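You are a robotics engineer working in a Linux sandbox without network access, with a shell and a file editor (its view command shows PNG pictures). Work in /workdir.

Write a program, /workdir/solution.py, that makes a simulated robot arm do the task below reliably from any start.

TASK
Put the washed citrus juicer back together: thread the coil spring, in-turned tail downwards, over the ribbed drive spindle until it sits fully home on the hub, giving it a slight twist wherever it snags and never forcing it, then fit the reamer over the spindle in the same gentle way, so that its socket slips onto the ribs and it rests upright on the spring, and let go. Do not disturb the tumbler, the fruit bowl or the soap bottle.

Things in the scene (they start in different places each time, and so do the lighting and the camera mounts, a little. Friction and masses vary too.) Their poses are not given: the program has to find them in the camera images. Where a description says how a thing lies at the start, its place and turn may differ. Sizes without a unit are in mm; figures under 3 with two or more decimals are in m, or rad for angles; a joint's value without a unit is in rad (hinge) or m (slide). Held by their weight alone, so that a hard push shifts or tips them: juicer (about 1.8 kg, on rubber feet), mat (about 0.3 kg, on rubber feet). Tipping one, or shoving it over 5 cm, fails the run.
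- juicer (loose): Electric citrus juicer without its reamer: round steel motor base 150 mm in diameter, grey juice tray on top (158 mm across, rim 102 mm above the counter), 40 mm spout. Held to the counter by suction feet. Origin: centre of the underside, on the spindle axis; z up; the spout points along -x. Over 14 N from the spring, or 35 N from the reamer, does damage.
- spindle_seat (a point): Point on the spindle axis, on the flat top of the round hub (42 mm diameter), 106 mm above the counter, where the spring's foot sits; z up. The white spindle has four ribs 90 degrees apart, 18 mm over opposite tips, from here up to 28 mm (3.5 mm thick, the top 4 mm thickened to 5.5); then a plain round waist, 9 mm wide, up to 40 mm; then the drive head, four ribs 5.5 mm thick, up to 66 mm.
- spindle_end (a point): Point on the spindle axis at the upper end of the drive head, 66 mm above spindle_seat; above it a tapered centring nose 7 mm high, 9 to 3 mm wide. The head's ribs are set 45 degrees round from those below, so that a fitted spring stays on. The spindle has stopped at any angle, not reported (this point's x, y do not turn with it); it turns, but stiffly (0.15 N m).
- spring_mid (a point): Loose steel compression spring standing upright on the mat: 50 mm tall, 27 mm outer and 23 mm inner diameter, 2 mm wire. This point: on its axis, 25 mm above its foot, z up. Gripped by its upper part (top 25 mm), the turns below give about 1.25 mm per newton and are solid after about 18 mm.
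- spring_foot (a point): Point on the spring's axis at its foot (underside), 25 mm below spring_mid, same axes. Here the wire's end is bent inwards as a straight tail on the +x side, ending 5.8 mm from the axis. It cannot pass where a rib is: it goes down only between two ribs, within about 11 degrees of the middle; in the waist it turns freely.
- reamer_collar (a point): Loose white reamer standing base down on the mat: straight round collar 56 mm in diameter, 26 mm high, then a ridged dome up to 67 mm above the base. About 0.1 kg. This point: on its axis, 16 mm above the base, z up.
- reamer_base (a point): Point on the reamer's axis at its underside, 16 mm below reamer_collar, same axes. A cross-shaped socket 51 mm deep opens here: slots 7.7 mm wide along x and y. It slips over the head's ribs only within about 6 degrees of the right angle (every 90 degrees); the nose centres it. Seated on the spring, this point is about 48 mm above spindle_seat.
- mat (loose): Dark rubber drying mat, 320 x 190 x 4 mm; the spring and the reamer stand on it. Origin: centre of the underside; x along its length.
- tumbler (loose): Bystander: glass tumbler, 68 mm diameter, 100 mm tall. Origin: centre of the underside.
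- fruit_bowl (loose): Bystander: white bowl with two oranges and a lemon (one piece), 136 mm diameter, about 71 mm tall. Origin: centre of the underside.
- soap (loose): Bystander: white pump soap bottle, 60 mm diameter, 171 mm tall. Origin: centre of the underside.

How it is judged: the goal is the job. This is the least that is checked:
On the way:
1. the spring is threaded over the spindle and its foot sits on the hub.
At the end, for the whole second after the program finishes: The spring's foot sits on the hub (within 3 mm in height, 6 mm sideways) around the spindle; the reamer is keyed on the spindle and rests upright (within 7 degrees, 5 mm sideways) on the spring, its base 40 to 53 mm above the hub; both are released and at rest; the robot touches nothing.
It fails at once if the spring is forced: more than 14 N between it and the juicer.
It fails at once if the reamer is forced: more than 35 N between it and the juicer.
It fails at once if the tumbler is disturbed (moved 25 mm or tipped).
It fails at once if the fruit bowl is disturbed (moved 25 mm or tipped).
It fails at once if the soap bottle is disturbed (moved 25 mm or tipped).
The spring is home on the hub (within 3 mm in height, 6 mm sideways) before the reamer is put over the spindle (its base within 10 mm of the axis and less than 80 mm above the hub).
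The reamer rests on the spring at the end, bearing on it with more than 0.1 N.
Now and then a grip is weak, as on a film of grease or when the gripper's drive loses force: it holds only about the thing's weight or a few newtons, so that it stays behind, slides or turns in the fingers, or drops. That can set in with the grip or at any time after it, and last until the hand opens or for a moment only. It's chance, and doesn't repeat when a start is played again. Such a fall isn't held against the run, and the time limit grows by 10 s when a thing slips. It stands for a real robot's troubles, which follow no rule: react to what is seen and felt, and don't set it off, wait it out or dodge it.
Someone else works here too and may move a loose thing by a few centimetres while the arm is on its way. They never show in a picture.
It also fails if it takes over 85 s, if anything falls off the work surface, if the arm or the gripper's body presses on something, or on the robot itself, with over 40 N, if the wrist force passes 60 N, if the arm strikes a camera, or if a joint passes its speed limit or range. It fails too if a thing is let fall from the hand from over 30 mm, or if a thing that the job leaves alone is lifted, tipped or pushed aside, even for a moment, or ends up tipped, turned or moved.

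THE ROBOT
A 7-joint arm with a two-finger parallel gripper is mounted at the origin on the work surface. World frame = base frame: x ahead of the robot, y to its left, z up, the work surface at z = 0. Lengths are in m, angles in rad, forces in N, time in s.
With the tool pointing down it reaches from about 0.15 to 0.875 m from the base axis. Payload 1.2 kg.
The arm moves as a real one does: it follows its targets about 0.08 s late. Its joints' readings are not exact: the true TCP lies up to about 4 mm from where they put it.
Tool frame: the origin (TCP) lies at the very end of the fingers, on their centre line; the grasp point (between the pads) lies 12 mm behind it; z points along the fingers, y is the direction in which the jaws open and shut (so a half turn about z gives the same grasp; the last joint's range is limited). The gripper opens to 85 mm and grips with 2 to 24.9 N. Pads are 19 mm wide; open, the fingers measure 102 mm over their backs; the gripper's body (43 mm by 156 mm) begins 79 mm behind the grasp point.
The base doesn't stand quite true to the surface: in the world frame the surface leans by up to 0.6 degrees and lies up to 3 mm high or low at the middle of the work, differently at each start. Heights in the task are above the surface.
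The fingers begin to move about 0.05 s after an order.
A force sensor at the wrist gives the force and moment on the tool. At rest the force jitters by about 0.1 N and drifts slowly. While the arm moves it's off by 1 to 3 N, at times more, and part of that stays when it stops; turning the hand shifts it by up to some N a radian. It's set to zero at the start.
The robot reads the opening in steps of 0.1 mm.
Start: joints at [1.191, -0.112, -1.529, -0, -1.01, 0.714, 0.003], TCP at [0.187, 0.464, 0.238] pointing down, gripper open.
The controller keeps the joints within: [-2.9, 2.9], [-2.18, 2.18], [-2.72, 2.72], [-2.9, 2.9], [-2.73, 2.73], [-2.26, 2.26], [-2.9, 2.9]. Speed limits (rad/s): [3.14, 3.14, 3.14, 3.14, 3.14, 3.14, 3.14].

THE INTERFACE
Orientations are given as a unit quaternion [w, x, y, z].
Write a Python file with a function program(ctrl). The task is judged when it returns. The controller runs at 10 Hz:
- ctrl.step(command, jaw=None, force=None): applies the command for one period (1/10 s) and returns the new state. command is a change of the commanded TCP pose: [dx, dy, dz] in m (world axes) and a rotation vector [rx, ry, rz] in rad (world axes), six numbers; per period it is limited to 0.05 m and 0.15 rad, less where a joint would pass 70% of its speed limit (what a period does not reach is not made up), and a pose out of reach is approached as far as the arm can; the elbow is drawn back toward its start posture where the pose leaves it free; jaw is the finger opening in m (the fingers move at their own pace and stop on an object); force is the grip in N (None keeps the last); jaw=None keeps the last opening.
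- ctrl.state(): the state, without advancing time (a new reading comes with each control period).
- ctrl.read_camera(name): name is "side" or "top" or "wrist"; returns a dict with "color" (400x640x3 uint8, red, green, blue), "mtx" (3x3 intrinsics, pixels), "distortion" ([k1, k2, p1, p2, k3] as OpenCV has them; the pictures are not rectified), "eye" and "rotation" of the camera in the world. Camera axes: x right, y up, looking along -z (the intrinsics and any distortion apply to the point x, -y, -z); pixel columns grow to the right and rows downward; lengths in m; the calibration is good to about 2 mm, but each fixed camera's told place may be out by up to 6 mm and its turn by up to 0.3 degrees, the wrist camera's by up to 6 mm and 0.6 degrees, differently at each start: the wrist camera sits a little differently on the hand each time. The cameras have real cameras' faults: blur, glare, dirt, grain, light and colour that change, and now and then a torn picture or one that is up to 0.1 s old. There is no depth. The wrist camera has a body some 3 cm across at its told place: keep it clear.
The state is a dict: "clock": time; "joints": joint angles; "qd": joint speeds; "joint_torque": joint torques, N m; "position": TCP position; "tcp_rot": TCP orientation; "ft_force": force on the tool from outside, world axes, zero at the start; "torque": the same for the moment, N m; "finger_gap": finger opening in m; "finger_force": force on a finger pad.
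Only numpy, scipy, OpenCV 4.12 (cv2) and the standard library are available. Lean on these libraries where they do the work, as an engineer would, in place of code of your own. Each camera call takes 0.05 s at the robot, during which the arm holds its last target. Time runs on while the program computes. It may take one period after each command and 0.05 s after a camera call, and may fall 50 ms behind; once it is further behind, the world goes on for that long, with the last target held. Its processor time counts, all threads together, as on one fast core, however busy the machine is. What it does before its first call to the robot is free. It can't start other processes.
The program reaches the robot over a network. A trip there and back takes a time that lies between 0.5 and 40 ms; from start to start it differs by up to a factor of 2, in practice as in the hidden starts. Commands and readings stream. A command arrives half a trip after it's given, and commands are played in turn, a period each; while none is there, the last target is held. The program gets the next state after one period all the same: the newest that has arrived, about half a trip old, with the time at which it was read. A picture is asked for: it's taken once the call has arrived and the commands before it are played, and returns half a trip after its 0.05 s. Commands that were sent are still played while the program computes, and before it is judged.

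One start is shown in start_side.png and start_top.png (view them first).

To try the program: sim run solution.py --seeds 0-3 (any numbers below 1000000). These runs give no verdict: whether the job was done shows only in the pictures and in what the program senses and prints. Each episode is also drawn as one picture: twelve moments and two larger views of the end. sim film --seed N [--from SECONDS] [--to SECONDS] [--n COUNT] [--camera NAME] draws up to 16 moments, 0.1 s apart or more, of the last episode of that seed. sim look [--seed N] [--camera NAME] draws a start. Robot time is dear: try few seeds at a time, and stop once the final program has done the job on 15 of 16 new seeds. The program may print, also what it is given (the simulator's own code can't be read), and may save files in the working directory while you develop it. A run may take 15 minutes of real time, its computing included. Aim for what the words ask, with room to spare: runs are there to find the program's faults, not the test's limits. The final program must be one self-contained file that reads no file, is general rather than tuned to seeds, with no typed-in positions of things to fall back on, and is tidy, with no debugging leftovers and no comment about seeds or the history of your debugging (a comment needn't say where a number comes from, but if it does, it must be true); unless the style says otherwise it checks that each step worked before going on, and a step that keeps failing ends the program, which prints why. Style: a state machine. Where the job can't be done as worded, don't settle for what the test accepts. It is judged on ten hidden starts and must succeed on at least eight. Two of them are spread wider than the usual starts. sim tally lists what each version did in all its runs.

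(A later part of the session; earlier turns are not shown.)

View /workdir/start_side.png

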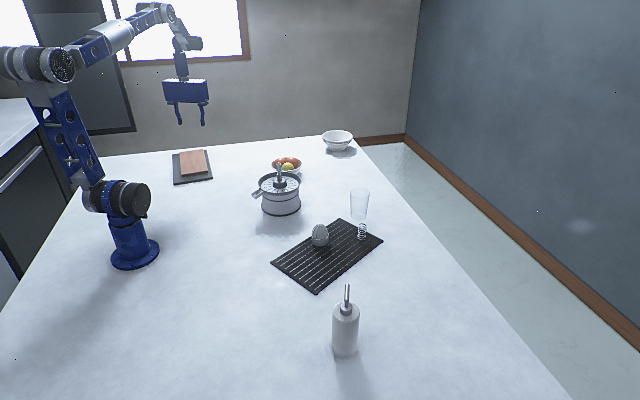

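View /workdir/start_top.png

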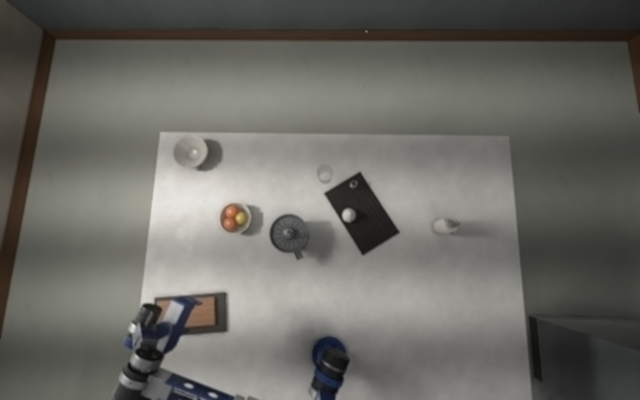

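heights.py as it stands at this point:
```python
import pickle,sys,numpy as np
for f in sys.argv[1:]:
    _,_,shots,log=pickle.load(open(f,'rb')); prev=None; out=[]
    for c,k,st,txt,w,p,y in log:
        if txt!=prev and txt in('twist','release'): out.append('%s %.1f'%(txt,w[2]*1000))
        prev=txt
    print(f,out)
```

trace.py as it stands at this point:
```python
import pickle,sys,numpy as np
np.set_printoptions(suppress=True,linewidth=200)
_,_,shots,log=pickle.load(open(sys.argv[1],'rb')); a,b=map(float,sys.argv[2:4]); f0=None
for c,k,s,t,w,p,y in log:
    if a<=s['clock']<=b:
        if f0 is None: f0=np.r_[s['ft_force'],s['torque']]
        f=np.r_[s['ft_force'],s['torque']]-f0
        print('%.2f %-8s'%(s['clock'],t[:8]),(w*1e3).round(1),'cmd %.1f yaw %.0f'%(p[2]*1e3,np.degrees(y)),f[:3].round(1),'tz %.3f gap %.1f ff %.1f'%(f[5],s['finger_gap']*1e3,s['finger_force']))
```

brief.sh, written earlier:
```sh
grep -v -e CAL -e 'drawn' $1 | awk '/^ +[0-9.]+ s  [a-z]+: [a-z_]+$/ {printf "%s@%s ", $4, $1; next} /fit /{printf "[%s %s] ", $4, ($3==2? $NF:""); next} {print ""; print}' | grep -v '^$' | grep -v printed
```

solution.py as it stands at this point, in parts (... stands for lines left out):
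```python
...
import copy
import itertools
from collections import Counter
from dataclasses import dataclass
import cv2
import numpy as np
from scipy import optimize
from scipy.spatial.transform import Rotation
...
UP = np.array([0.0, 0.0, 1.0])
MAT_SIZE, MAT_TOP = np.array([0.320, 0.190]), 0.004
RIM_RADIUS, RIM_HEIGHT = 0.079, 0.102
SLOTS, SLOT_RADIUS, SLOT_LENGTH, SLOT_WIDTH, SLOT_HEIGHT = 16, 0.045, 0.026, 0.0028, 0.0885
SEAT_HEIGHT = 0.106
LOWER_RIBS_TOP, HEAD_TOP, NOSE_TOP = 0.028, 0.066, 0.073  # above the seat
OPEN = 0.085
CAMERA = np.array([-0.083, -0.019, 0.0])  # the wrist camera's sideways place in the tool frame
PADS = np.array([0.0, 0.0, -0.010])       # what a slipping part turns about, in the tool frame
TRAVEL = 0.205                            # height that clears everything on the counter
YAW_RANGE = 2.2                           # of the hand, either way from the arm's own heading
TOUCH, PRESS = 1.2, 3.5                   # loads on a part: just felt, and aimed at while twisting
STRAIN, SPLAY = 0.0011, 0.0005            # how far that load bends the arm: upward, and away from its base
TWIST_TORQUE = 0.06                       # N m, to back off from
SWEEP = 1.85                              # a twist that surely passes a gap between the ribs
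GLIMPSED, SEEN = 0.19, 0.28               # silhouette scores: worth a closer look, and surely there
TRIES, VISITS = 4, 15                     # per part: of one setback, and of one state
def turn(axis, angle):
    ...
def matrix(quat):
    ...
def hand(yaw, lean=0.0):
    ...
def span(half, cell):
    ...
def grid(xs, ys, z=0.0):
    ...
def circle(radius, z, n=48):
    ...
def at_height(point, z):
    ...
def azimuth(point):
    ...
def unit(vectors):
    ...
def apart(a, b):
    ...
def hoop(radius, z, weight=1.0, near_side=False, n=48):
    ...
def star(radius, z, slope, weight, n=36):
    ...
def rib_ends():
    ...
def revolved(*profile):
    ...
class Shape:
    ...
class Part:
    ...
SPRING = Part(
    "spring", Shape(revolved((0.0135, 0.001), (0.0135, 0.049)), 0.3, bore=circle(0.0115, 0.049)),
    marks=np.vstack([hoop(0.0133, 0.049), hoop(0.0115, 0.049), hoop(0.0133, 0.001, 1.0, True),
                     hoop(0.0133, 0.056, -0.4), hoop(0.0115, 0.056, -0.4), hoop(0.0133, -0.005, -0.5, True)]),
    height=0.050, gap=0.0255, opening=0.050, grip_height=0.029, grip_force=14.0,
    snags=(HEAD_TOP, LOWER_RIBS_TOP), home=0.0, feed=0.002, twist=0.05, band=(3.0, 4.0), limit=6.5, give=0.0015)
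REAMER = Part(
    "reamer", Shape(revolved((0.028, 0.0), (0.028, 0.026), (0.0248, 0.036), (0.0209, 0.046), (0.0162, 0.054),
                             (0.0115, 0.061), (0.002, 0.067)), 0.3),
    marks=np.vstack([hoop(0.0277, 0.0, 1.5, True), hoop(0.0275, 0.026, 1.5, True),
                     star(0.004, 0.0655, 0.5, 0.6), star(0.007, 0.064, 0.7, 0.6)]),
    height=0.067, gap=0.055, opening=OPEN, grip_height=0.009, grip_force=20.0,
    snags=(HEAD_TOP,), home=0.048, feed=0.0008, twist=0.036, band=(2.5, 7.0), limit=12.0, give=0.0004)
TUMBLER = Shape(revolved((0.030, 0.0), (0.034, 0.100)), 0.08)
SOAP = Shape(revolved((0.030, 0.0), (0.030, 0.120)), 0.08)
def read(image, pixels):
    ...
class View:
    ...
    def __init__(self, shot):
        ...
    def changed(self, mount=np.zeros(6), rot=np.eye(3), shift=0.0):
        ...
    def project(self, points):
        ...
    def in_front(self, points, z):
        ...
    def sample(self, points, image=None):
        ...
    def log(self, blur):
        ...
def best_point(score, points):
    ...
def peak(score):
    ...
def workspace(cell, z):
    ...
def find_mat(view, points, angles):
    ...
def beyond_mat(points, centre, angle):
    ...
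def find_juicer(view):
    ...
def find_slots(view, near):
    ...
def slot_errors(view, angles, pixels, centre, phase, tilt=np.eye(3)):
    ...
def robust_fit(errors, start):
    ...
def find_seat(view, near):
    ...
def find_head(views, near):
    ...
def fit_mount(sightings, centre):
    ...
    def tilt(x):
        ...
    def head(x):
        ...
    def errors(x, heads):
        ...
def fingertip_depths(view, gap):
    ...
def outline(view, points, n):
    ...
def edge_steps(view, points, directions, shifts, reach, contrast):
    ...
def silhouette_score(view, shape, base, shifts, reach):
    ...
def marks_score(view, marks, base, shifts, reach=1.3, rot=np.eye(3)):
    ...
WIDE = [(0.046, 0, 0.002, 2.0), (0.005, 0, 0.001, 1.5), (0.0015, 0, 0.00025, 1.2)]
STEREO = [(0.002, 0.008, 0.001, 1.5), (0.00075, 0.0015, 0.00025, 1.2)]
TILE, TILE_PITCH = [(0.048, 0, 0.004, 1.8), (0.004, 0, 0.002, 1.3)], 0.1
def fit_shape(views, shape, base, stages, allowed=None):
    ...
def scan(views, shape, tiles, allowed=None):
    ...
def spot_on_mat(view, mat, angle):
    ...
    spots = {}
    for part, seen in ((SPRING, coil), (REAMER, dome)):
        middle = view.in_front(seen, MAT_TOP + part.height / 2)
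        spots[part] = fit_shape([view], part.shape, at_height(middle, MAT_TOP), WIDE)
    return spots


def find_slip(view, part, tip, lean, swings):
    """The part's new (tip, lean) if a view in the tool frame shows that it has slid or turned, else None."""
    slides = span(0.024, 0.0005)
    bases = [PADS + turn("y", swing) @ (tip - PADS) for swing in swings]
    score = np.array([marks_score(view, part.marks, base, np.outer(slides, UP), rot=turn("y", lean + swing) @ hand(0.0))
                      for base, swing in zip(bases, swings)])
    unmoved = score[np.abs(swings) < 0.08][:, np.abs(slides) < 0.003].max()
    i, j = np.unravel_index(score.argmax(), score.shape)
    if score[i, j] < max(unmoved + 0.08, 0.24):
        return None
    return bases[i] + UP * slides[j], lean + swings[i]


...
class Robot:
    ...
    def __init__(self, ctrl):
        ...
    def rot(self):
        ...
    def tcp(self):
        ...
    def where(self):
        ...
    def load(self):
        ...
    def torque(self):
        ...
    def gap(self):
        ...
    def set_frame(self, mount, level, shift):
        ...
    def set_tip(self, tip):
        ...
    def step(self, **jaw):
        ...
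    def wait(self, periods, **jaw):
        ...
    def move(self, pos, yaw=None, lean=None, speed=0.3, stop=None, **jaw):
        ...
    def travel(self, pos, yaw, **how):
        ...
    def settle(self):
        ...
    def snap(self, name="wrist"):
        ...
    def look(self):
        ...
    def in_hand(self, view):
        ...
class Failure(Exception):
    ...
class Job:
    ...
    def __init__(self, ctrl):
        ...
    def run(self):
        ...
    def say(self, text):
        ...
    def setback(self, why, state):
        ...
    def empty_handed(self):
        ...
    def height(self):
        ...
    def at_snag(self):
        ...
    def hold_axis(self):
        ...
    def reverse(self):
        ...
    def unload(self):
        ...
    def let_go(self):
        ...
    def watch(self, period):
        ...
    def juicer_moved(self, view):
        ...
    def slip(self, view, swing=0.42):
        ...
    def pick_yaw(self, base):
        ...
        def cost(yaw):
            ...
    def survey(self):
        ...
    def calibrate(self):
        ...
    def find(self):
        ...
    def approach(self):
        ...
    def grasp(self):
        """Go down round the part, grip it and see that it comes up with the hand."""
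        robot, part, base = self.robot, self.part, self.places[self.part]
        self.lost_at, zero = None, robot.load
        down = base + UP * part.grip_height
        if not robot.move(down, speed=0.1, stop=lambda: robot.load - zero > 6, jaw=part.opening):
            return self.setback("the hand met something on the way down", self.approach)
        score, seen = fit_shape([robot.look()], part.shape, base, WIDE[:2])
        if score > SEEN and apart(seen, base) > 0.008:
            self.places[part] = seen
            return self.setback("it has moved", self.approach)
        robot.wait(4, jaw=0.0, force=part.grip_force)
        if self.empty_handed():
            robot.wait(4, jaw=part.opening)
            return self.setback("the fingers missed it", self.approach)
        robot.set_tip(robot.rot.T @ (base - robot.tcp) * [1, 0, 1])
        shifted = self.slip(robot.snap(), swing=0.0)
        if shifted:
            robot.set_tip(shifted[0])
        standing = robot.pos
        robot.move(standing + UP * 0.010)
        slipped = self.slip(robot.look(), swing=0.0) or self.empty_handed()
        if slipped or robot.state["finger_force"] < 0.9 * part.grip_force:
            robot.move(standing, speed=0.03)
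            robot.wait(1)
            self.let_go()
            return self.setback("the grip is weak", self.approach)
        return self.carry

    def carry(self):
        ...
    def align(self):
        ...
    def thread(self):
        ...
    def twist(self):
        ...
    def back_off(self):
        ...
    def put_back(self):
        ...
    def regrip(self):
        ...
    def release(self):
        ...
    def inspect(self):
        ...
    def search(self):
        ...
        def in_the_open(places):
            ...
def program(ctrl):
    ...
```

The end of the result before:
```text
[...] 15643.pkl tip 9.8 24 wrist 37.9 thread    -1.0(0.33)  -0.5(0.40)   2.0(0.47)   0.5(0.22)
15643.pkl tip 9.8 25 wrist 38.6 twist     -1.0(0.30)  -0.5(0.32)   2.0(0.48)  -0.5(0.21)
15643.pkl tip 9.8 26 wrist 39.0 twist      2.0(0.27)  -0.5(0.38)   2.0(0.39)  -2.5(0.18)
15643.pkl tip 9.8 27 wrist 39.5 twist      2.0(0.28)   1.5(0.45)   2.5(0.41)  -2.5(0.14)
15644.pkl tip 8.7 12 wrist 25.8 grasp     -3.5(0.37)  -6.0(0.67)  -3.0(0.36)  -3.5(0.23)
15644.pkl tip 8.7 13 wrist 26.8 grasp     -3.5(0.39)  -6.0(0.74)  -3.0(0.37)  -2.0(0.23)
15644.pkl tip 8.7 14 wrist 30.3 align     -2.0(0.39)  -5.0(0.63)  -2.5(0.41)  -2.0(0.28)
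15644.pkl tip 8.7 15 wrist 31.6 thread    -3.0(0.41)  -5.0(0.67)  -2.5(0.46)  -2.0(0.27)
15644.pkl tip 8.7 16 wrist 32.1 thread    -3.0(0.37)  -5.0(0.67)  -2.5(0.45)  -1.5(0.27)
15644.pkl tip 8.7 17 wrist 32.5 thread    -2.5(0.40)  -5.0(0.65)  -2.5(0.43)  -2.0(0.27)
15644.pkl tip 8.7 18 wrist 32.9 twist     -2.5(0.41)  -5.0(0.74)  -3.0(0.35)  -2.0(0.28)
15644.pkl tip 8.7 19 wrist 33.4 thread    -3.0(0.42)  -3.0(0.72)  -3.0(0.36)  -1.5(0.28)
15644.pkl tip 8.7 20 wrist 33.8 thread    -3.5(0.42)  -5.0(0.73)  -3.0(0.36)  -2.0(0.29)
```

```bash
cd /workdir && grep -e fit -e ^seed out.txt | grep -v drawn; cat > cal2.py <<'E'
import pickle,glob,numpy as np,sys,re
from solution import *
np.set_printoptions(precision=1,suppress=True,linewidth=200)
cals={}
for f in sys.argv[1:]:
    for l in open(f):
        if 'REC' in l: rec=l.split()[1]
        if 'CAL' in l: cals[rec]=eval('['+re.sub(r'\] \[','],[',l.split('CAL')[1])+']')
for f,(m,lv,sh) in cals.items():
    _,_,shots,log=pickle.load(open(f,'rb')); m=np.array(m); lv=np.array(lv)
    st=shots[0][2]; R=matrix(st['tcp_rot']); told=View(shots[0][1]).changed(rot=R.T,shift=-R.T@st['position'])
    tws=[l for l in log if l[3]=='twist' and l[2]['finger_gap']>0.05]; tw=tws[0]; t=tw[2]['clock']
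    tcpz=(lv@tw[2]['position']+sh)[2]; tipz=tcpz-0.106-0.066
    print(f,'mount',m*1e3,'tipz %.1f'%(tipz*1e3))
    # drift of the bare TCP in the hand's own axes while twisting, and while keyed
    A=[];b=[]
    for l in tws:
        H=hand(l[6]); A+= [np.r_[1,0,H[0,:2]],np.r_[0,1,H[1,:2]]]; b+=list(l[4][:2])
    print('  twist drift: world, tool',np.linalg.lstsq(np.array(A),np.array(b),rcond=None)[0]*1e3)
    l=tws[0]; print('  believed tip', (matrix(l[2]['tcp_rot']).T@lv.T@(l[4]-np.mean([k[4] for k in tws[:1]],0)))*1e3)
    for name,c,s in shots:
        if 0.05<s['finger_gap']<0.06 and t-8<s['clock']<t+.5:
            v=View(c); v.eye,v.rot=told.eye,told.rot; v=v.changed(m); row=[]
            g=grid(span(0.006,0.00025),span(0.003,0.00025)).reshape(-1,3); mk=REAMER.marks
            for k in (mk,mk[:48],mk[48:96],mk[96:]):
                sc=marks_score(v,k,UP*tipz,g,rot=hand(0.0)); row.append('%s(%.2f)'%(g[sc.argmax()][:2]*1e3,sc.max()))
            print('   ',name[:22].ljust(22),*row)
E
python3 cal2.py out.txt
```

```text
seed 101: ran (77.52 s, 1.99 s of it while the program computed)
          fit x 1 0.75 [656.  142.6   4. ]
          fit x 1 0.67 [558.2 113.3   4. ]
          fit x 1 0.73 [656.  143.1   4. ]
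          fit x 1 0.7 [656.2 141.1   4. ]
          fit x 2 0.72 [655.7 142.6   7.2]
          fit x 1 0.65 [558.9 113.8   7.2]
          fit x 1 0.57 [559.7 113.3   7.2]
          fit x 1 0.48 [558.9 111.8   7.2]
seed 102: ran (79.61 s, 2.53 s of it while the program computed)
          fit x 1 0.58 [ 572.6 -271.7    4. ]
          fit x 1 0.57 [ 501.5 -252.3    4. ]
          fit x 1 0.7 [ 572.1 -271.7    4. ]
          fit x 1 0.51 [ 572.3 -272.2    4. ]
          fit x 2 0.61 [ 572.1 -271.7    3.5]
          fit x 1 0.66 [ 501.5 -251.8    3.5]
          fit x 1 0.45 [ 501.5 -252.5    3.5]
          fit x 1 0.31 [ 501.5 -251.8    3.5]
seed 103: ran (78.67 s, 2.61 s of it while the program computed)
          fit x 1 0.51 [578.2 143.9   4. ]
          fit x 1 0.71 [568.8  59.    4. ]
          fit x 1 0.72 [579.2 142.4   4. ]
          fit x 1 0.53 [579.7 143.1   4. ]
          fit x 2 0.62 [579.4 142.4   5.2]
          fit x 1 0.71 [570.8  60.2   5.2]
          fit x 1 0.63 [569.   59.    5.2]
          fit x 1 0.49 [568.8  59.2   5.2]
d/r_1799219231_15642.pkl mount [-2.  -2.7  1.7  2.1  2.5 -0.7] tipz 10.0
  twist drift: world, tool [ 1.  -0.2 -0.1  0.3]
  believed tip [0. 0. 0.]
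    14 wrist 27.4 align    [2.3 0.2](0.39) [2.3 0.2](0.67) [2.3 1. ](0.44) [4.2 1.2](0.30)
    15 wrist 28.6 thread   [2.5 0.8](0.42) [2.5 0.5](0.70) [2.3 1. ](0.42) [3.3 0.2](0.29)
    16 wrist 29.1 thread   [2.5 0.8](0.40) [2.5 0.8](0.67) [ 2.8 -0.8](0.44) [4.  1.2](0.29)
    17 wrist 29.6 thread   [2.5 0.8](0.40) [2.5 0.8](0.66) [ 2.8 -0.8](0.46) [5.2 0. ](0.29)
    18 wrist 30.0 thread   [2.5 0.8](0.40) [2.  0.2](0.68) [ 2.8 -0.8](0.43) [3.3 0.2](0.30)
    19 wrist 30.5 thread   [2.5 0.8](0.42) [2.  0.2](0.71) [2.5 1.2](0.41) [4.  1.2](0.29)
    20 wrist 32.9 thread   [2.  0.8](0.34) [2.3 0.5](0.60) [2.  0.8](0.40) [5.2 0. ](0.22)
    21 wrist 33.4 thread   [2.5 0.5](0.34) [2.5 0.5](0.66) [2.8 0.8](0.40) [5.  0.2](0.24)
    22 wrist 34.0 twist    [2.5 0.8](0.37) [2.5 0.5](0.62) [2.8 0.8](0.41) [5.2 0.2](0.21)
d/r_1799219231_15643.pkl mount [ 0.9  3.8 -4.  -0.9 -4.7 -0.8] tipz 9.8
  twist drift: world, tool [ 0.2 -0.1 -0.5  0.3]
  believed tip [0. 0. 0.]
    17 wrist 32.0 align    [0.  0.5](0.33) [-0.5  0.5](0.36) [0.2 0.8](0.43) [0.8 0.8](0.33)
    18 wrist 33.3 thread   [0.  0.5](0.32) [0. 0.](0.35) [0.2 0.8](0.46) [ 0.2 -0.5](0.32)
    19 wrist 33.7 thread   [0.  0.8](0.33) [0.  0.5](0.38) [-0.8 -0.2](0.46) [-0.2  0.8](0.32)
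    20 wrist 34.2 thread   [0.  0.8](0.33) [0. 0.](0.33) [0.2 0.8](0.44) [-0.5  0.5](0.33)
    21 wrist 34.6 thread   [0.2 0.8](0.32) [-0.2 -0.2](0.33) [0.2 0.8](0.48) [-0.2  0.8](0.34)
    22 wrist 35.1 thread   [0.  0.8](0.33) [-0.2  0. ](0.34) [0.2 0.8](0.46) [-0.2  0.8](0.34)
    23 wrist 37.5 thread   [0.  0.5](0.34) [0. 0.](0.42) [0.2 0.8](0.51) [0.  0.5](0.26)
    24 wrist 37.9 thread   [0.2 0.2](0.33) [0.2 0. ](0.40) [0.2 0.8](0.51) [0.  0.5](0.26)
    25 wrist 38.6 twist    [0.2 0.5](0.30) [ 0.2 -0.2](0.32) [0.5 0.2](0.48) [0.  0.5](0.23)
d/r_1799219231_15644.pkl mount [-4.5 -2.3 -0.1  0.9  3.3 -8.2] tipz 8.7
  twist drift: world, tool [ 1.1 -0.8  0.2  0.4]
  believed tip [0. 0. 0.]
    12 wrist 25.8 grasp    [1.8 0.2](0.38) [2.  0.5](0.76) [0.  0.2](0.36) [2.3 0.8](0.25)
    13 wrist 26.8 grasp    [1.8 0.2](0.39) [2.  0.5](0.82) [1.5 0. ](0.34) [ 1.  -2.3](0.24)
    14 wrist 30.3 align    [1.2 0. ](0.41) [1.5 0. ](0.67) [ 1.  -0.2](0.44) [3.3 0.8](0.29)
    15 wrist 31.6 thread   [1.5 0. ](0.43) [1.5 0.2](0.73) [ 1.2 -0.2](0.46) [3.3 0.8](0.29)
    16 wrist 32.1 thread   [1.5 0. ](0.41) [2.  0.2](0.69) [ 1.  -0.2](0.45) [3.3 0.8](0.29)
    17 wrist 32.5 thread   [1.5 0. ](0.42) [1.5 0. ](0.71) [ 1.  -0.2](0.43) [ 0.2 -2. ](0.30)
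    18 wrist 32.9 twist    [1.5 0. ](0.43) [1.5 0.2](0.74) [ 1.5 -0.8](0.38) [ 0.8 -1.8](0.28)
```

```bash
cd /workdir && python3 - <<'E'
s=open('solution.py').read()
def rep(a,b):
    global s
    assert s.count(a)==1,a
    s=s.replace(a,b)
rep('''        robot.set_tip(robot.rot.T @ (base - robot.tcp) * [1, 0, 1])
        shifted = self.slip(robot.snap(), swing=0.0)
        if shifted:
            robot.set_tip(shifted[0])
''','''        robot.set_tip(find_in_hand(robot.in_hand(robot.snap()), part, robot.rot.T @ (base - robot.tcp) * [1, 0, 1]))
''')
rep('''def find_slip(''','''def find_in_hand(view, part, tip):
    """The tip of a part just gripped, put right along the pads by a view in the tool frame."""
    shifts = np.outer(span(0.005, 0.00025), [1, 0, 0])
    score = marks_score(view, part.marks, tip, shifts, rot=hand(0.0))
    return tip + shifts[score.argmax()] if score.max() > 0.24 else tip


def find_slip(''')
open('solution.py','w').write(s)
E
cat >> rec.py <<'E'
_fih = find_in_hand
def find_in_hand(view, part, tip):
    r = _fih(view, part, tip); print('      inhand', part.name, (tip * 1000).round(1), (r * 1000).round(1)); return r
E
cat solution.py rec.py fT.py > dev0.py;  cat solution.py rec.py > dev.py
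(sim run dev0.py --seeds 101 > o0.txt & sim run dev.py --seeds 104-106 > out.txt; wait); grep -e '^seed' -e TRIAL -e REC -e peaks -e Error -e slip -e rib -e inhand o0.txt; bash brief.sh out.txt; python3 heights.py $(grep -oh 'd/r_.*pkl' o0.txt out.txt)
```

```text
seed 101: ran (82.69 s, 2.51 s of it while the program computed)
  peaks (forces smoothed over 0.04 s; joint_speed as a share of its limit): {'wrist_N': 7.01, 'joint_speed': 0.46}
    REC d/r_1799219501_32075.pkl
          inhand reamer [ 0.1 -0.   8.8] [0.1 0.  8.8]
    TRIAL ok yaw 53 n 3 err mean 0.3 max 0.4 load 3.5..4.8
    TRIAL ok yaw -39 n 28 err mean 1.1 max 1.3 load 5.2..7.9
    TRIAL MISS yaw 99 n 50 err mean 0.8 max 1.3 load 6.1..8.6
    TRIAL ok yaw 52 n 6 err mean 0.6 max 1.0 load 3.5..5.5
    TRIAL ok yaw -38 n 27 err mean 1.2 max 1.5 load 5.6..7.8
    TRIAL MISS yaw 100 n 50 err mean 1.2 max 1.5 load 6.4..8.3
    TRIAL ok yaw 53 n 6 err mean 0.6 max 1.0 load 5.2..7.1
    TRIAL ok yaw -37 n 27 err mean 1.1 max 1.5 load 5.6..8.8
seed 101 drawn, picture: /workdir/pics/film_49_101.png
seed 104: ran (53.23 s, 2.94 s of it while the program computed)
  peaks (forces smoothed over 0.04 s; joint_speed as a share of its limit): {'wrist_N': 6.59, 'joint_speed': 0.5}
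    REC d/r_1799219501_32080.pkl
survey@0.0 calibrate@0.0 find@10.3 [0.54 ] [0.7 ] approach@12.7 [0.75 ] [0.66 ] [0.72 ]] grasp@17.0 [0.57 ] 
          inhand spring [ 0.1  0.  28.6] [-0.6  0.  28.6]
carry@19.2 align@22.1 thread@23.4 twist@24.3 thread@24.9 twist@27.2 thread@28.9 release@30.6 approach@32.4 [0.75 ] [0.53 ] grasp@37.2 [0.48 ] 
          inhand reamer [ 0.  -0.   8.9] [-1.  -0.   8.9]
carry@40.1 align@43.0 thread@44.2 twist@45.3 thread@47.8 release@50.2 inspect@51.5 
     51.8 s  reamer: the juicer is together
seed 105: ran (56.97 s, 1.91 s of it while the program computed)
  peaks (forces smoothed over 0.04 s; joint_speed as a share of its limit): {'wrist_N': 5.21, 'joint_speed': 0.46}; upsets: ['juicer was moved 29 mm at 6.0 s']
    REC d/r_1799219501_32079.pkl
survey@0.0 calibrate@0.0 
      8.4 s  spring: the views of the tray disagree
calibrate@8.4 find@13.4 [0.66 ] [0.62 ] approach@16.0 [0.74 ] [0.66 ] [0.7 3.3]] grasp@19.8 [0.59 ] 
          inhand spring [ 0.2  0.  28.8] [ 0.2  0.  28.8]
carry@22.1 align@25.6 thread@26.8 twist@27.8 thread@29.7 twist@32.0 thread@33.6 release@35.3 approach@37.0 [0.67 ] [0.56 ] grasp@41.6 [0.48 ] 
          inhand reamer [0.  0.  9.1] [-0.5  0.   9.1]
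carry@44.5 align@47.7 thread@49.3 twist@50.4 thread@51.5 release@54.0 inspect@55.2 
     55.5 s  reamer: the juicer is together
seed 106: ran (59.04 s, 2.52 s of it while the program computed)
  peaks (forces smoothed over 0.04 s; joint_speed as a share of its limit): {'wrist_N': 6.95, 'joint_speed': 0.45}
    REC d/r_1799219501_32086.pkl
survey@0.0 calibrate@0.0 find@11.2 [0.58 ] [0.66 ] approach@14.3 [0.77 ] [0.58 ] [0.6 3.5]] grasp@18.7 [0.28 ] 
          inhand spring [ 0.2  0.  28.7] [-0.1  0.  28.7]
carry@21.1 align@25.3 thread@26.8 twist@30.0 thread@31.4 release@33.1 approach@34.9 [0.72 ] [0.61 ] grasp@40.6 [0.47 ] 
          inhand reamer [ 0.7 -0.   9.1] [-0.1 -0.   9.1]
carry@43.4 align@47.2 thread@48.9 twist@50.3 thread@53.6 release@56.0 inspect@57.3 
     57.6 s  reamer: the juicer is together
3 run
d/r_1799219501_32075.pkl ['twist 66.0', 'twist 66.7', 'twist 66.7', 'twist 66.5', 'twist 66.7', 'twist 66.7', 'twist 66.3', 'twist 66.7']
d/r_1799219501_32080.pkl ['twist 63.8', 'twist 24.8', 'release -2.9', 'twist 67.7', 'release 48.3']
d/r_1799219501_32079.pkl ['twist 63.6', 'twist 24.6', 'release -3.1', 'twist 66.9', 'release 47.1']
d/r_1799219501_32086.pkl ['twist 23.7', 'release -5.2', 'twist 65.2', 'release 45.8']
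```

```bash
cd /workdir && sed -i 's/t-8<s/t-10<s/' cal2.py; grep fit o0.txt; python3 cal2.py o0.txt out.txt
```

```text
          fit x 1 0.74 [656.  142.8   4. ]
          fit x 1 0.67 [558.5 113.7   4. ]
          fit x 1 0.75 [656.  142.5   4. ]
          fit x 1 0.7 [656.2 141.8   4. ]
          fit x 2 0.73 [655.7 142.5   6. ]
          fit x 1 0.69 [560.  111.7   6. ]
          fit x 1 0.54 [560. 113.   6.]
          fit x 1 0.49 [559.  111.7   6. ]
d/r_1799219501_32075.pkl mount [-1.4 -3.   1.3  0.4  0.8 -2.1] tipz 8.7
  twist drift: world, tool [ 0.4 -0.1 -0.7  0. ]
  believed tip [0. 0. 0.]
    12 wrist 24.3 grasp    [0.  0.2](0.37) [0.  0.5](0.83) [-0.2  0.2](0.32) [ 0.  -2.3](0.17)
    13 wrist 25.2 grasp    [0.  0.5](0.38) [0.  0.5](0.87) [-0.2  0.2](0.34) [ 1.5 -0.8](0.18)
    14 wrist 27.9 align    [-0.2  0.5](0.40) [0.  0.2](0.67) [-0.2  1.5](0.46) [1.2 0.8](0.32)
    15 wrist 29.2 thread   [-0.2  0.5](0.42) [0.  0.5](0.70) [-0.2  1.5](0.43) [ 0.  -0.2](0.30)
    16 wrist 29.6 thread   [-0.2  0.5](0.43) [-0.2  0.5](0.72) [-0.2  1.5](0.43) [ 0.  -0.2](0.31)
    17 wrist 30.1 thread   [0.  0.5](0.43) [0.  0.2](0.74) [-0.2  1.5](0.44) [0.8 0.8](0.31)
    18 wrist 30.4 twist    [-0.2  0.5](0.43) [-0.2  0.5](0.74) [-0.2  1.5](0.46) [ 0.  -0.2](0.30)
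d/r_1799219501_32080.pkl mount [  1.4  -3.8   1.3  -4.2  -3.6 -12.5] tipz 10.4
  twist drift: world, tool [ 0.  -0.2 -0.5 -0.5]
  believed tip [0. 0. 0.]
    33 wrist 39.2 grasp    [-0.2 -0.8](0.41) [-0.5  0. ](0.78) [-0.5 -0.8](0.39) [ 0.8 -2.8](0.26)
    34 wrist 40.1 grasp    [ 1.2 -0.2](0.38) [1.2 0. ](0.77) [ 1.  -0.2](0.35) [ 0.8 -3. ](0.23)
    35 wrist 43.3 align    [ 1.  -0.5](0.39) [ 1.2 -0.2](0.66) [ 0.5 -1.2](0.42) [-0.5 -2.8](0.28)
    36 wrist 44.5 thread   [ 0.5 -1. ](0.39) [0.5 0.8](0.70) [ 0.5 -1.2](0.44) [-0.5 -2.8](0.28)
    37 wrist 45.0 thread   [ 0.5 -1. ](0.37) [0.8 0.8](0.64) [ 0.5 -1.2](0.41) [ 1.5 -2.5](0.27)
    38 wrist 45.6 twist    [ 1.  -0.2](0.35) [ 1.2 -0.5](0.62) [ 0.5 -1.2](0.42) [ 1.2 -2.8](0.26)
d/r_1799219501_32079.pkl mount [-6.   0.2  1.  -3.9  1.4 -1.5] tipz 10.0
  twist drift: world, tool [ 0.9 -0.1  0.8 -0.3]
  believed tip [0. 0. 0.]
    38 wrist 43.5 grasp    [-0.2  0.8](0.40) [-0.2  0.8](0.69) [-1.  -0.5](0.46) [-1.2  1.2](0.20)
    39 wrist 44.5 grasp    [-0.2  0.8](0.37) [1.2 0.2](0.71) [0.  0.8](0.44) [ 2.3 -0.5](0.21)
    40 wrist 48.3 align    [0.5 0. ](0.38) [0.8 0. ](0.46) [ 0.  -0.5](0.59) [ 1.  -0.8](0.35)
    41 wrist 49.6 thread   [0.5 0. ](0.36) [0.8 0. ](0.42) [0.5 1. ](0.51) [ 1.  -0.8](0.34)
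    42 wrist 50.1 thread   [ 0.5 -0.5](0.35) [ 0.5 -0.5](0.38) [0.5 0.8](0.49) [ 1.  -0.5](0.33)
    43 wrist 50.7 twist    [0.5 0. ](0.36) [1. 0.](0.41) [ 0.2 -0.5](0.48) [ 2.5 -1.5](0.32)
d/r_1799219501_32086.pkl mount [-0.9 -0.   3.7 -1.6  1.6  8.9] tipz 8.3
  twist drift: world, tool [ 0.8  0.2 -0.4 -0.1]
  believed tip [0. 0. 0.]
    31 wrist 42.5 grasp    [0.  0.8](0.41) [ 1.2 -0.2](0.77) [-0.8 -0.8](0.51) [1.5 1.8](0.22)
    32 wrist 43.4 grasp    [0.  0.8](0.42) [ 1.2 -0.2](0.80) [0.  0.8](0.54) [1.2 1.8](0.23)
    33 wrist 47.9 align    [ 0.5 -0.2](0.34) [ 0.8 -0.2](0.41) [ 0.  -0.8](0.49) [2.3 0.2](0.35)
    34 wrist 49.2 thread   [ 0.5 -0.2](0.36) [ 0.8 -0.2](0.47) [ 0.  -0.8](0.48) [0.8 0.2](0.34)
    35 wrist 49.6 thread   [ 0.5 -0.5](0.35) [ 0.8 -0.2](0.41) [ 0.  -0.8](0.47) [2.3 0.2](0.34)
    36 wrist 50.1 thread   [ 0.5 -0.2](0.36) [ 1.  -0.2](0.46) [ 0.  -0.8](0.48) [2.3 0.2](0.34)
    37 wrist 50.6 twist    [ 0.5 -0.2](0.35) [ 1.  -0.5](0.41) [ 0.  -0.8](0.49) [1.  0.2](0.35)
```

```bash
cd /workdir && python3 trace.py d/r_1799219501_32075.pkl 29 50 | grep -e twist -e 'thread.*6[0-9]\.[0-9]\] cmd' | cut -c1-90
```

```text
29.42 thread   [-0.3  0.4 69.9] cmd 69.2 yaw 60 [ 0.4 -0.7 -0.6] tz -0.006 gap 55.2 ff 20.
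29.62 thread   [-0.1  0.3 68.3] cmd 67.6 yaw 60 [ 0.4 -0.2 -0.5] tz -0.009 gap 55.2 ff 20.
29.77 thread   [-0.2  0.  67.4] cmd 66.8 yaw 60 [ 0.4 -0.3 -0.2] tz -0.006 gap 55.2 ff 20.
29.88 thread   [-0.1 -0.1 66.7] cmd 66.0 yaw 60 [ 0.5 -0.2  0.1] tz -0.002 gap 55.2 ff 20.
29.98 thread   [-0.  -0.1 66.5] cmd 65.2 yaw 60 [-0.  -0.2  1.4] tz 0.005 gap 55.2 ff 20.0
30.07 thread   [ 0.1 -0.1 66.2] cmd 64.4 yaw 60 [ 0.  -0.3  3.1] tz 0.004 gap 55.2 ff 20.0
30.23 twist    [ 0.2 -0.  66. ] cmd 65.1 yaw 58 [-0.5 -0.2  4.5] tz -0.005 gap 55.2 ff 20.
30.33 twist    [ 0.4  0.1 66. ] cmd 65.1 yaw 56 [-0.1 -0.1  3.7] tz -0.015 gap 55.2 ff 20.
30.43 twist    [ 0.1 -0.1 65. ] cmd 65.1 yaw 53 [ 0.7 -0.8 -1.2] tz -0.004 gap 55.2 ff 20.
30.59 thread   [-0.5 -0.3 63.7] cmd 64.3 yaw 53 [ 0.8 -0.1  0.2] tz -0.001 gap 55.2 ff 20.
30.69 thread   [-0.6 -0.4 63.1] cmd 63.5 yaw 53 [ 0.4 -0.1 -0.2] tz 0.006 gap 55.2 ff 20.0
30.79 thread   [-0.3 -0.4 62.9] cmd 62.7 yaw 53 [ 0.5 -0.4  0.1] tz -0.000 gap 55.2 ff 20.
30.95 thread   [-0.3 -0.4 62.4] cmd 61.9 yaw 53 [ 0.5 -0.7 -0.3] tz 0.010 gap 55.2 ff 20.0
31.05 thread   [-0.2 -0.3 61.7] cmd 61.1 yaw 53 [ 0.4 -0.4 -0.5] tz 0.015 gap 55.2 ff 20.0
31.15 thread   [-0.2 -0.3 60.9] cmd 60.3 yaw 53 [ 0.8 -0.1 -0.3] tz 0.013 gap 55.2 ff 20.0
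31.25 thread   [-0.2 -0.3 60.1] cmd 59.5 yaw 53 [ 0.2  0.1 -0.7] tz 0.006 gap 55.2 ff 20.0
34.17 thread   [-0.2  0.1 69.2] cmd 68.4 yaw 19 [ 1.3 -0.7 -0.4] tz 0.009 gap 55.2 ff 20.0
34.27 thread   [-0.1  0.1 68.3] cmd 67.6 yaw 19 [ 0.9 -0.5 -0.3] tz 0.007 gap 55.2 ff 20.0
34.42 thread   [-0.1  0.1 67.4] cmd 66.8 yaw 19 [ 1.  -0.2 -0.3] tz 0.008 gap 55.2 ff 20.0
34.52 thread   [ 0.   0.1 66.8] cmd 66.0 yaw 19 [ 0.9 -0.3  1. ] tz 0.007 gap 55.2 ff 20.0
34.62 thread   [ 0.1  0.1 66.8] cmd 65.2 yaw 19 [ 0.5 -0.6  3. ] tz 0.006 gap 55.2 ff 20.0
34.73 twist    [ 0.1  0.1 66.7] cmd 65.7 yaw 17 [-0.7  0.3  3.6] tz 0.058 gap 55.2 ff 20.0
34.83 twist    [ 0.4  0.  66.7] cmd 65.7 yaw 15 [ 0.4 -0.2  4.1] tz 0.019 gap 55.2 ff 20.0
34.92 twist    [ 0.6 -0.  66.7] cmd 65.7 yaw 13 [ 0.4 -0.   4.9] tz 0.001 gap 55.2 ff 20.0
35.08 twist    [ 0.8 -0.1 66.7] cmd 65.7 yaw 11 [ 0.6 -0.6  6.2] tz 0.015 gap 55.2 ff 20.0
35.18 twist    [ 0.9 -0.1 66.6] cmd 65.7 yaw 9 [ 0.2 -0.7  6.4] tz 0.012 gap 55.2 ff 20.0
35.28 twist    [ 1.  -0.1 66.6] cmd 65.7 yaw 7 [-0.1 -1.1  7.5] tz 0.017 gap 55.2 ff 20.0
35.38 twist    [ 1.1 -0.1 66.6] cmd 65.8 yaw 5 [ 1.2 -1.2  7.6] tz 0.013 gap 55.2 ff 20.0
35.54 twist    [ 1.2 -0.2 66.6] cmd 65.9 yaw 3 [ 1.4 -0.5  7.4] tz 0.011 gap 55.2 ff 20.0
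35.64 twist    [ 1.2 -0.2 66.6] cmd 65.9 yaw 1 [ 1.7 -0.7  6.7] tz -0.003 gap 55.2 ff 20.0
35.74 twist    [ 1.2 -0.2 66.6] cmd 65.9 yaw -2 [ 1.8 -1.1  6.7] tz 0.005 gap 55.2 ff 20.0
35.84 twist    [ 1.2 -0.2 66.6] cmd 65.9 yaw -4 [ 2.3 -1.3  6.4] tz 0.005 gap 55.2 ff 20.0
36.01 twist    [ 1.2 -0.2 66.6] cmd 65.9 yaw -6 [ 1.5 -0.8  6.7] tz 0.004 gap 55.2 ff 20.0
36.11 twist    [ 1.2 -0.2 66.6] cmd 65.9 yaw -8 [ 2.1 -1.9  6.6] tz -0.004 gap 55.2 ff 20.
36.21 twist    [ 1.2 -0.2 66.6] cmd 65.9 yaw -10 [ 1.6 -0.8  6.7] tz 0.008 gap 55.2 ff 20.
36.31 twist    [ 1.2 -0.2 66.6] cmd 65.9 yaw -12 [ 1.6 -1.   6.2] tz -0.000 gap 55.2 ff 20
36.48 twist    [ 1.2 -0.2 66.5] cmd 65.9 yaw -14 [ 1.6 -2.   6.8] tz -0.005 gap 55.2 ff 20
36.58 twist    [ 1.2 -0.2 66.5] cmd 65.9 yaw -16 [ 1.5 -1.3  6.8] tz -0.007 gap 55.2 ff 20
36.67 twist    [ 1.2 -0.3 66.5] cmd 66.0 yaw -18 [ 1.9 -1.3  6.3] tz -0.002 gap 55.2 ff 20
36.77 twist    [ 1.2 -0.3 66.5] cmd 66.0 yaw -20 [ 1.9 -2.   6.5] tz -0.007 gap 55.2 ff 20
36.94 twist    [ 1.2 -0.3 66.5] cmd 66.0 yaw -22 [ 1.8 -2.   6.7] tz -0.010 gap 55.2 ff 20
37.04 twist    [ 1.2 -0.3 66.4] cmd 66.0 yaw -24 [ 1.6 -2.1  6.9] tz -0.019 gap 55.2 ff 20
37.14 twist    [ 1.2 -0.4 66.4] cmd 66.0 yaw -26 [ 2.  -2.4  6.5] tz -0.019 gap 55.2 ff 20
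37.24 twist    [ 1.2 -0.4 66.4] cmd 66.0 yaw -28 [ 2.2 -2.2  6.3] tz -0.007 gap 55.2 ff 20
37.41 twist    [ 1.2 -0.4 66.3] cmd 66.0 yaw -30 [ 1.  -1.5  6.3] tz -0.022 gap 55.2 ff 20
37.51 twist    [ 1.2 -0.4 66.3] cmd 66.0 yaw -32 [ 1.2 -2.5  6. ] tz -0.023 gap 55.2 ff 20
37.61 twist    [ 1.2 -0.5 66.1] cmd 66.0 yaw -35 [ 2.3 -1.6  5.7] tz -0.026 gap 55.2 ff 20
37.71 twist    [ 1.  -0.5 66. ] cmd 66.0 yaw -37 [ 2.2 -2.1  4.5] tz -0.022 gap 55.2 ff 20
37.88 twist    [-0.7  0.9 63.3] cmd 66.0 yaw -39 [ 1.8 -1.7 -0.2] tz -0.009 gap 55.2 ff 20
37.98 thread   [-1.2  0.7 63.3] cmd 65.2 yaw -39 [ 2.3 -1.6 -0.2] tz -0.049 gap 55.2 ff 20
38.08 thread   [-1.6  0.3 62.9] cmd 64.4 yaw -39 [ 2.1 -1.7 -0.3] tz -0.031 gap 55.2 ff 20
38.17 thread   [-1.4  0.5 62.9] cmd 63.6 yaw -39 [ 2.  -1.2 -0.1] tz -0.036 gap 55.2 ff 20
38.34 thread   [-1.2  0.4 62.5] cmd 62.8 yaw -39 [ 1.5 -1.4 -0.4] tz -0.033 gap 55.2 ff 20
38.44 thread   [-0.9  0.4 62.1] cmd 62.0 yaw -39 [ 1.4 -1.2  0. ] tz -0.031 gap 55.2 ff 20
38.54 thread   [-0.3  0.3 61.8] cmd 61.2 yaw -39 [ 1.8 -1.2 -0.2] tz -0.032 gap 55.2 ff 20
38.64 thread   [ 0.2  0.2 61.5] cmd 60.4 yaw -39 [ 2.1 -1.3 -0.4] tz -0.031 gap 55.2 ff 20
38.81 thread   [ 0.5  0.  61.3] cmd 59.6 yaw -39 [ 1.8 -1.5 -0. ] tz -0.029 gap 55.2 ff 20
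38.91 thread   [ 0.5 -0.  61.1] cmd 58.8 yaw -39 [ 1.8 -1.4 -0.3] tz -0.030 gap 55.2 ff 20
39.01 thread   [ 0.4 -0.1 60.3] cmd 58.0 yaw -39 [ 1.9 -1.7 -0.6] tz -0.024 gap 55.2 ff 20
41.84 thread   [-0.1  0.  69.1] cmd 68.4 yaw -4 [ 1.5 -0.5  0.1] tz -0.007 gap 55.2 ff 20.
41.94 thread   [ 0.   0.1 68.3] cmd 67.6 yaw -4 [ 1.7 -0.3 -0.4] tz -0.008 gap 55.2 ff 20.
42.11 thread   [ 0.   0.1 67.4] cmd 66.8 yaw -4 [ 1.5 -0.9  0. ] tz -0.006 gap 55.2 ff 20.
42.21 thread   [ 0.1  0.1 66.8] cmd 66.0 yaw -4 [ 1.5 -0.6  0.9] tz -0.009 gap 55.2 ff 20.
42.31 thread   [ 0.2  0.1 66.8] cmd 65.2 yaw -4 [ 0.9 -0.4  2.7] tz -0.010 gap 55.2 ff 20.
42.41 twist    [ 0.3  0.1 66.7] cmd 65.7 yaw -2 [ 0.4 -0.4  3.6] tz -0.009 gap 55.2 ff 20.
42.51 twist    [ 0.6 -0.  66.7] cmd 65.7 yaw -0 [ 0.5 -0.4  4.6] tz -0.019 gap 55.2 ff 20.
42.61 twist    [ 0.7 -0.  66.7] cmd 65.7 yaw 2 [ 1.  -0.3  4.8] tz -0.019 gap 55.2 ff 20.0
42.77 twist    [ 0.9 -0.  66.6] cmd 65.7 yaw 4 [ 1.4 -0.9  6.6] tz -0.011 gap 55.2 ff 20.0
42.88 twist    [ 0.9 -0.  66.6] cmd 65.7 yaw 6 [ 2.1 -0.4  7.7] tz -0.013 gap 55.2 ff 20.0
42.98 twist    [ 1.  -0.  66.6] cmd 65.8 yaw 8 [1.4 0.3 7.5] tz -0.021 gap 55.2 ff 20.0
43.08 twist    [ 1.  -0.  66.6] cmd 65.8 yaw 10 [ 1.4 -0.   7.4] tz -0.020 gap 55.2 ff 20.
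43.24 twist    [ 1.   0.  66.6] cmd 65.9 yaw 12 [ 1.1 -0.1  6.9] tz -0.011 gap 55.2 ff 20.
43.34 twist    [ 1.   0.1 66.6] cmd 65.9 yaw 14 [ 1.2 -0.1  6.8] tz -0.020 gap 55.2 ff 20.
43.44 twist    [ 1.   0.1 66.6] cmd 65.9 yaw 16 [ 0.9 -0.8  6.4] tz -0.014 gap 55.2 ff 20.
43.54 twist    [ 1.   0.1 66.6] cmd 65.9 yaw 18 [ 0.8 -0.5  6.8] tz -0.010 gap 55.2 ff 20.
43.70 twist    [ 1.   0.1 66.6] cmd 65.9 yaw 20 [ 0.5 -0.7  6.6] tz -0.006 gap 55.2 ff 20.
43.80 twist    [ 1.   0.2 66.6] cmd 65.9 yaw 23 [ 0.9 -0.5  7. ] tz -0.016 gap 55.2 ff 20.
43.90 twist    [ 1.   0.2 66.6] cmd 66.0 yaw 25 [ 0.  -0.1  7.6] tz 0.004 gap 55.2 ff 20.0
44.00 twist    [ 1.   0.2 66.6] cmd 66.1 yaw 27 [0.2 0.1 6.4] tz -0.008 gap 55.2 ff 20.0
44.16 twist    [ 1.   0.3 66.6] cmd 66.1 yaw 29 [1.1 0.  6.6] tz -0.003 gap 55.2 ff 20.0
44.26 twist    [ 1.   0.3 66.6] cmd 66.1 yaw 31 [1.  0.3 6.3] tz -0.002 gap 55.2 ff 20.0
44.36 twist    [ 1.   0.4 66.6] cmd 66.1 yaw 33 [ 0.7 -0.5  6.8] tz -0.003 gap 55.2 ff 20.
44.46 twist    [ 1.   0.4 66.6] cmd 66.1 yaw 35 [0.2 0.4 7. ] tz -0.005 gap 55.2 ff 20.0
44.62 twist    [ 1.   0.5 66.6] cmd 66.1 yaw 37 [ 1.2 -0.5  6.8] tz -0.008 gap 55.2 ff 20.
44.72 twist    [ 1.   0.5 66.6] cmd 66.1 yaw 39 [ 0.1 -0.2  6.1] tz -0.010 gap 55.2 ff 20.
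44.82 twist    [ 1.   0.6 66.5] cmd 66.1 yaw 41 [ 1.1 -0.6  5.9] tz -0.004 gap 55.2 ff 20.
44.92 twist    [ 1.   0.7 66.5] cmd 66.1 yaw 43 [0.4 0.4 5.2] tz 0.006 gap 55.2 ff 20.0
45.08 twist    [ 1.   0.8 66.4] cmd 66.1 yaw 45 [0.8 0.5 5.8] tz -0.000 gap 55.2 ff 20.0
45.17 twist    [ 1.   0.8 66.4] cmd 66.1 yaw 47 [ 0.4 -0.4  5.9] tz -0.017 gap 55.2 ff 20.
45.27 twist    [ 1.   0.8 66.4] cmd 66.1 yaw 49 [0.8 0.2 6.9] tz -0.006 gap 55.2 ff 20.0
45.38 twist    [ 0.9  0.8 66.4] cmd 66.1 yaw 51 [ 0.3 -0.5  6. ] tz -0.007 gap 55.2 ff 20.
45.53 twist    [ 0.9  0.8 66.4] cmd 66.1 yaw 53 [-0.1  0.2  6.6] tz -0.007 gap 55.2 ff 20.
45.63 twist    [ 0.9  0.8 66.4] cmd 66.1 yaw 56 [-0.9 -0.5  6.2] tz 0.002 gap 55.2 ff 20.0
45.73 twist    [ 0.8  0.8 66.4] cmd 66.1 yaw 58 [0.6 0.1 6.4] tz -0.005 gap 55.2 ff 20.0
45.83 twist    [ 0.8  0.8 66.3] cmd 66.1 yaw 60 [ 0.3 -0.3  6.2] tz -0.009 gap 55.2 ff 20.
45.99 twist    [ 0.5  0.7 66.1] cmd 66.1 yaw 62 [-0.3 -0.1  5.6] tz -0.008 gap 55.2 ff 20.
46.09 twist    [ 0.4  0.6 66.1] cmd 66.1 yaw 64 [0.6 0.6 5.4] tz -0.012 gap 55.2 ff 20.0
46.19 twist    [ 0.3  0.4 66.1] cmd 66.1 yaw 66 [-0.3  0.7  6.6] tz -0.012 gap 55.2 ff 20.
46.29 twist    [ 0.4  0.4 66.2] cmd 66.1 yaw 68 [-0.2 -0.2  7. ] tz -0.012 gap 55.2 ff 20.
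46.45 twist    [ 0.4  0.4 66.3] cmd 66.2 yaw 70 [-0.5 -0.   7.7] tz -0.021 gap 55.2 ff 20.
46.55 twist    [ 0.4  0.4 66.3] cmd 66.3 yaw 72 [-0.6 -0.5  8.4] tz -0.015 gap 55.2 ff 20.
46.65 twist    [ 0.4  0.4 66.4] cmd 66.5 yaw 74 [-0.9 -0.   8.4] tz -0.024 gap 55.2 ff 20.
46.75 twist    [ 0.4  0.4 66.4] cmd 66.7 yaw 76 [-1.  -1.1  7.8] tz -0.023 gap 55.2 ff 20.
46.91 twist    [ 0.4  0.4 66.5] cmd 66.8 yaw 78 [-0.4 -0.8  7.6] tz -0.026 gap 55.2 ff 20.
47.01 twist    [ 0.3  0.4 66.5] cmd 66.9 yaw 80 [-0.6 -0.4  7.7] tz -0.026 gap 55.2 ff 20.
47.11 twist    [ 0.3  0.4 66.5] cmd 67.0 yaw 82 [-0.1 -0.1  6.7] tz -0.016 gap 55.2 ff 20.
47.21 twist    [ 0.3  0.4 66.5] cmd 67.0 yaw 84 [-0.6 -1.   7.7] tz -0.024 gap 55.2 ff 20.
47.37 twist    [ 0.3  0.3 66.5] cmd 67.1 yaw 86 [-0.3 -0.4  8.1] tz -0.031 gap 55.2 ff 20.
47.47 twist    [ 0.2  0.3 66.6] cmd 67.3 yaw 89 [-0.3 -0.3  8.3] tz -0.037 gap 55.2 ff 20.
47.57 twist    [ 0.2  0.3 66.6] cmd 67.4 yaw 91 [-0.1 -0.3  8.2] tz -0.020 gap 55.2 ff 20.
47.67 twist    [ 0.2  0.3 66.6] cmd 67.6 yaw 93 [-0.1 -0.5  8.2] tz -0.017 gap 55.2 ff 20.
47.83 twist    [ 0.1  0.3 66.6] cmd 67.8 yaw 95 [-0.5 -0.5  7.2] tz -0.038 gap 55.2 ff 20.
47.92 twist    [ 0.1  0.3 66.6] cmd 67.9 yaw 97 [-0.5 -0.1  7.9] tz -0.040 gap 55.2 ff 20.
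48.02 twist    [ 0.   0.3 66.6] cmd 68.0 yaw 99 [-0.5 -0.6  7.5] tz -0.027 gap 55.2 ff 20.
```

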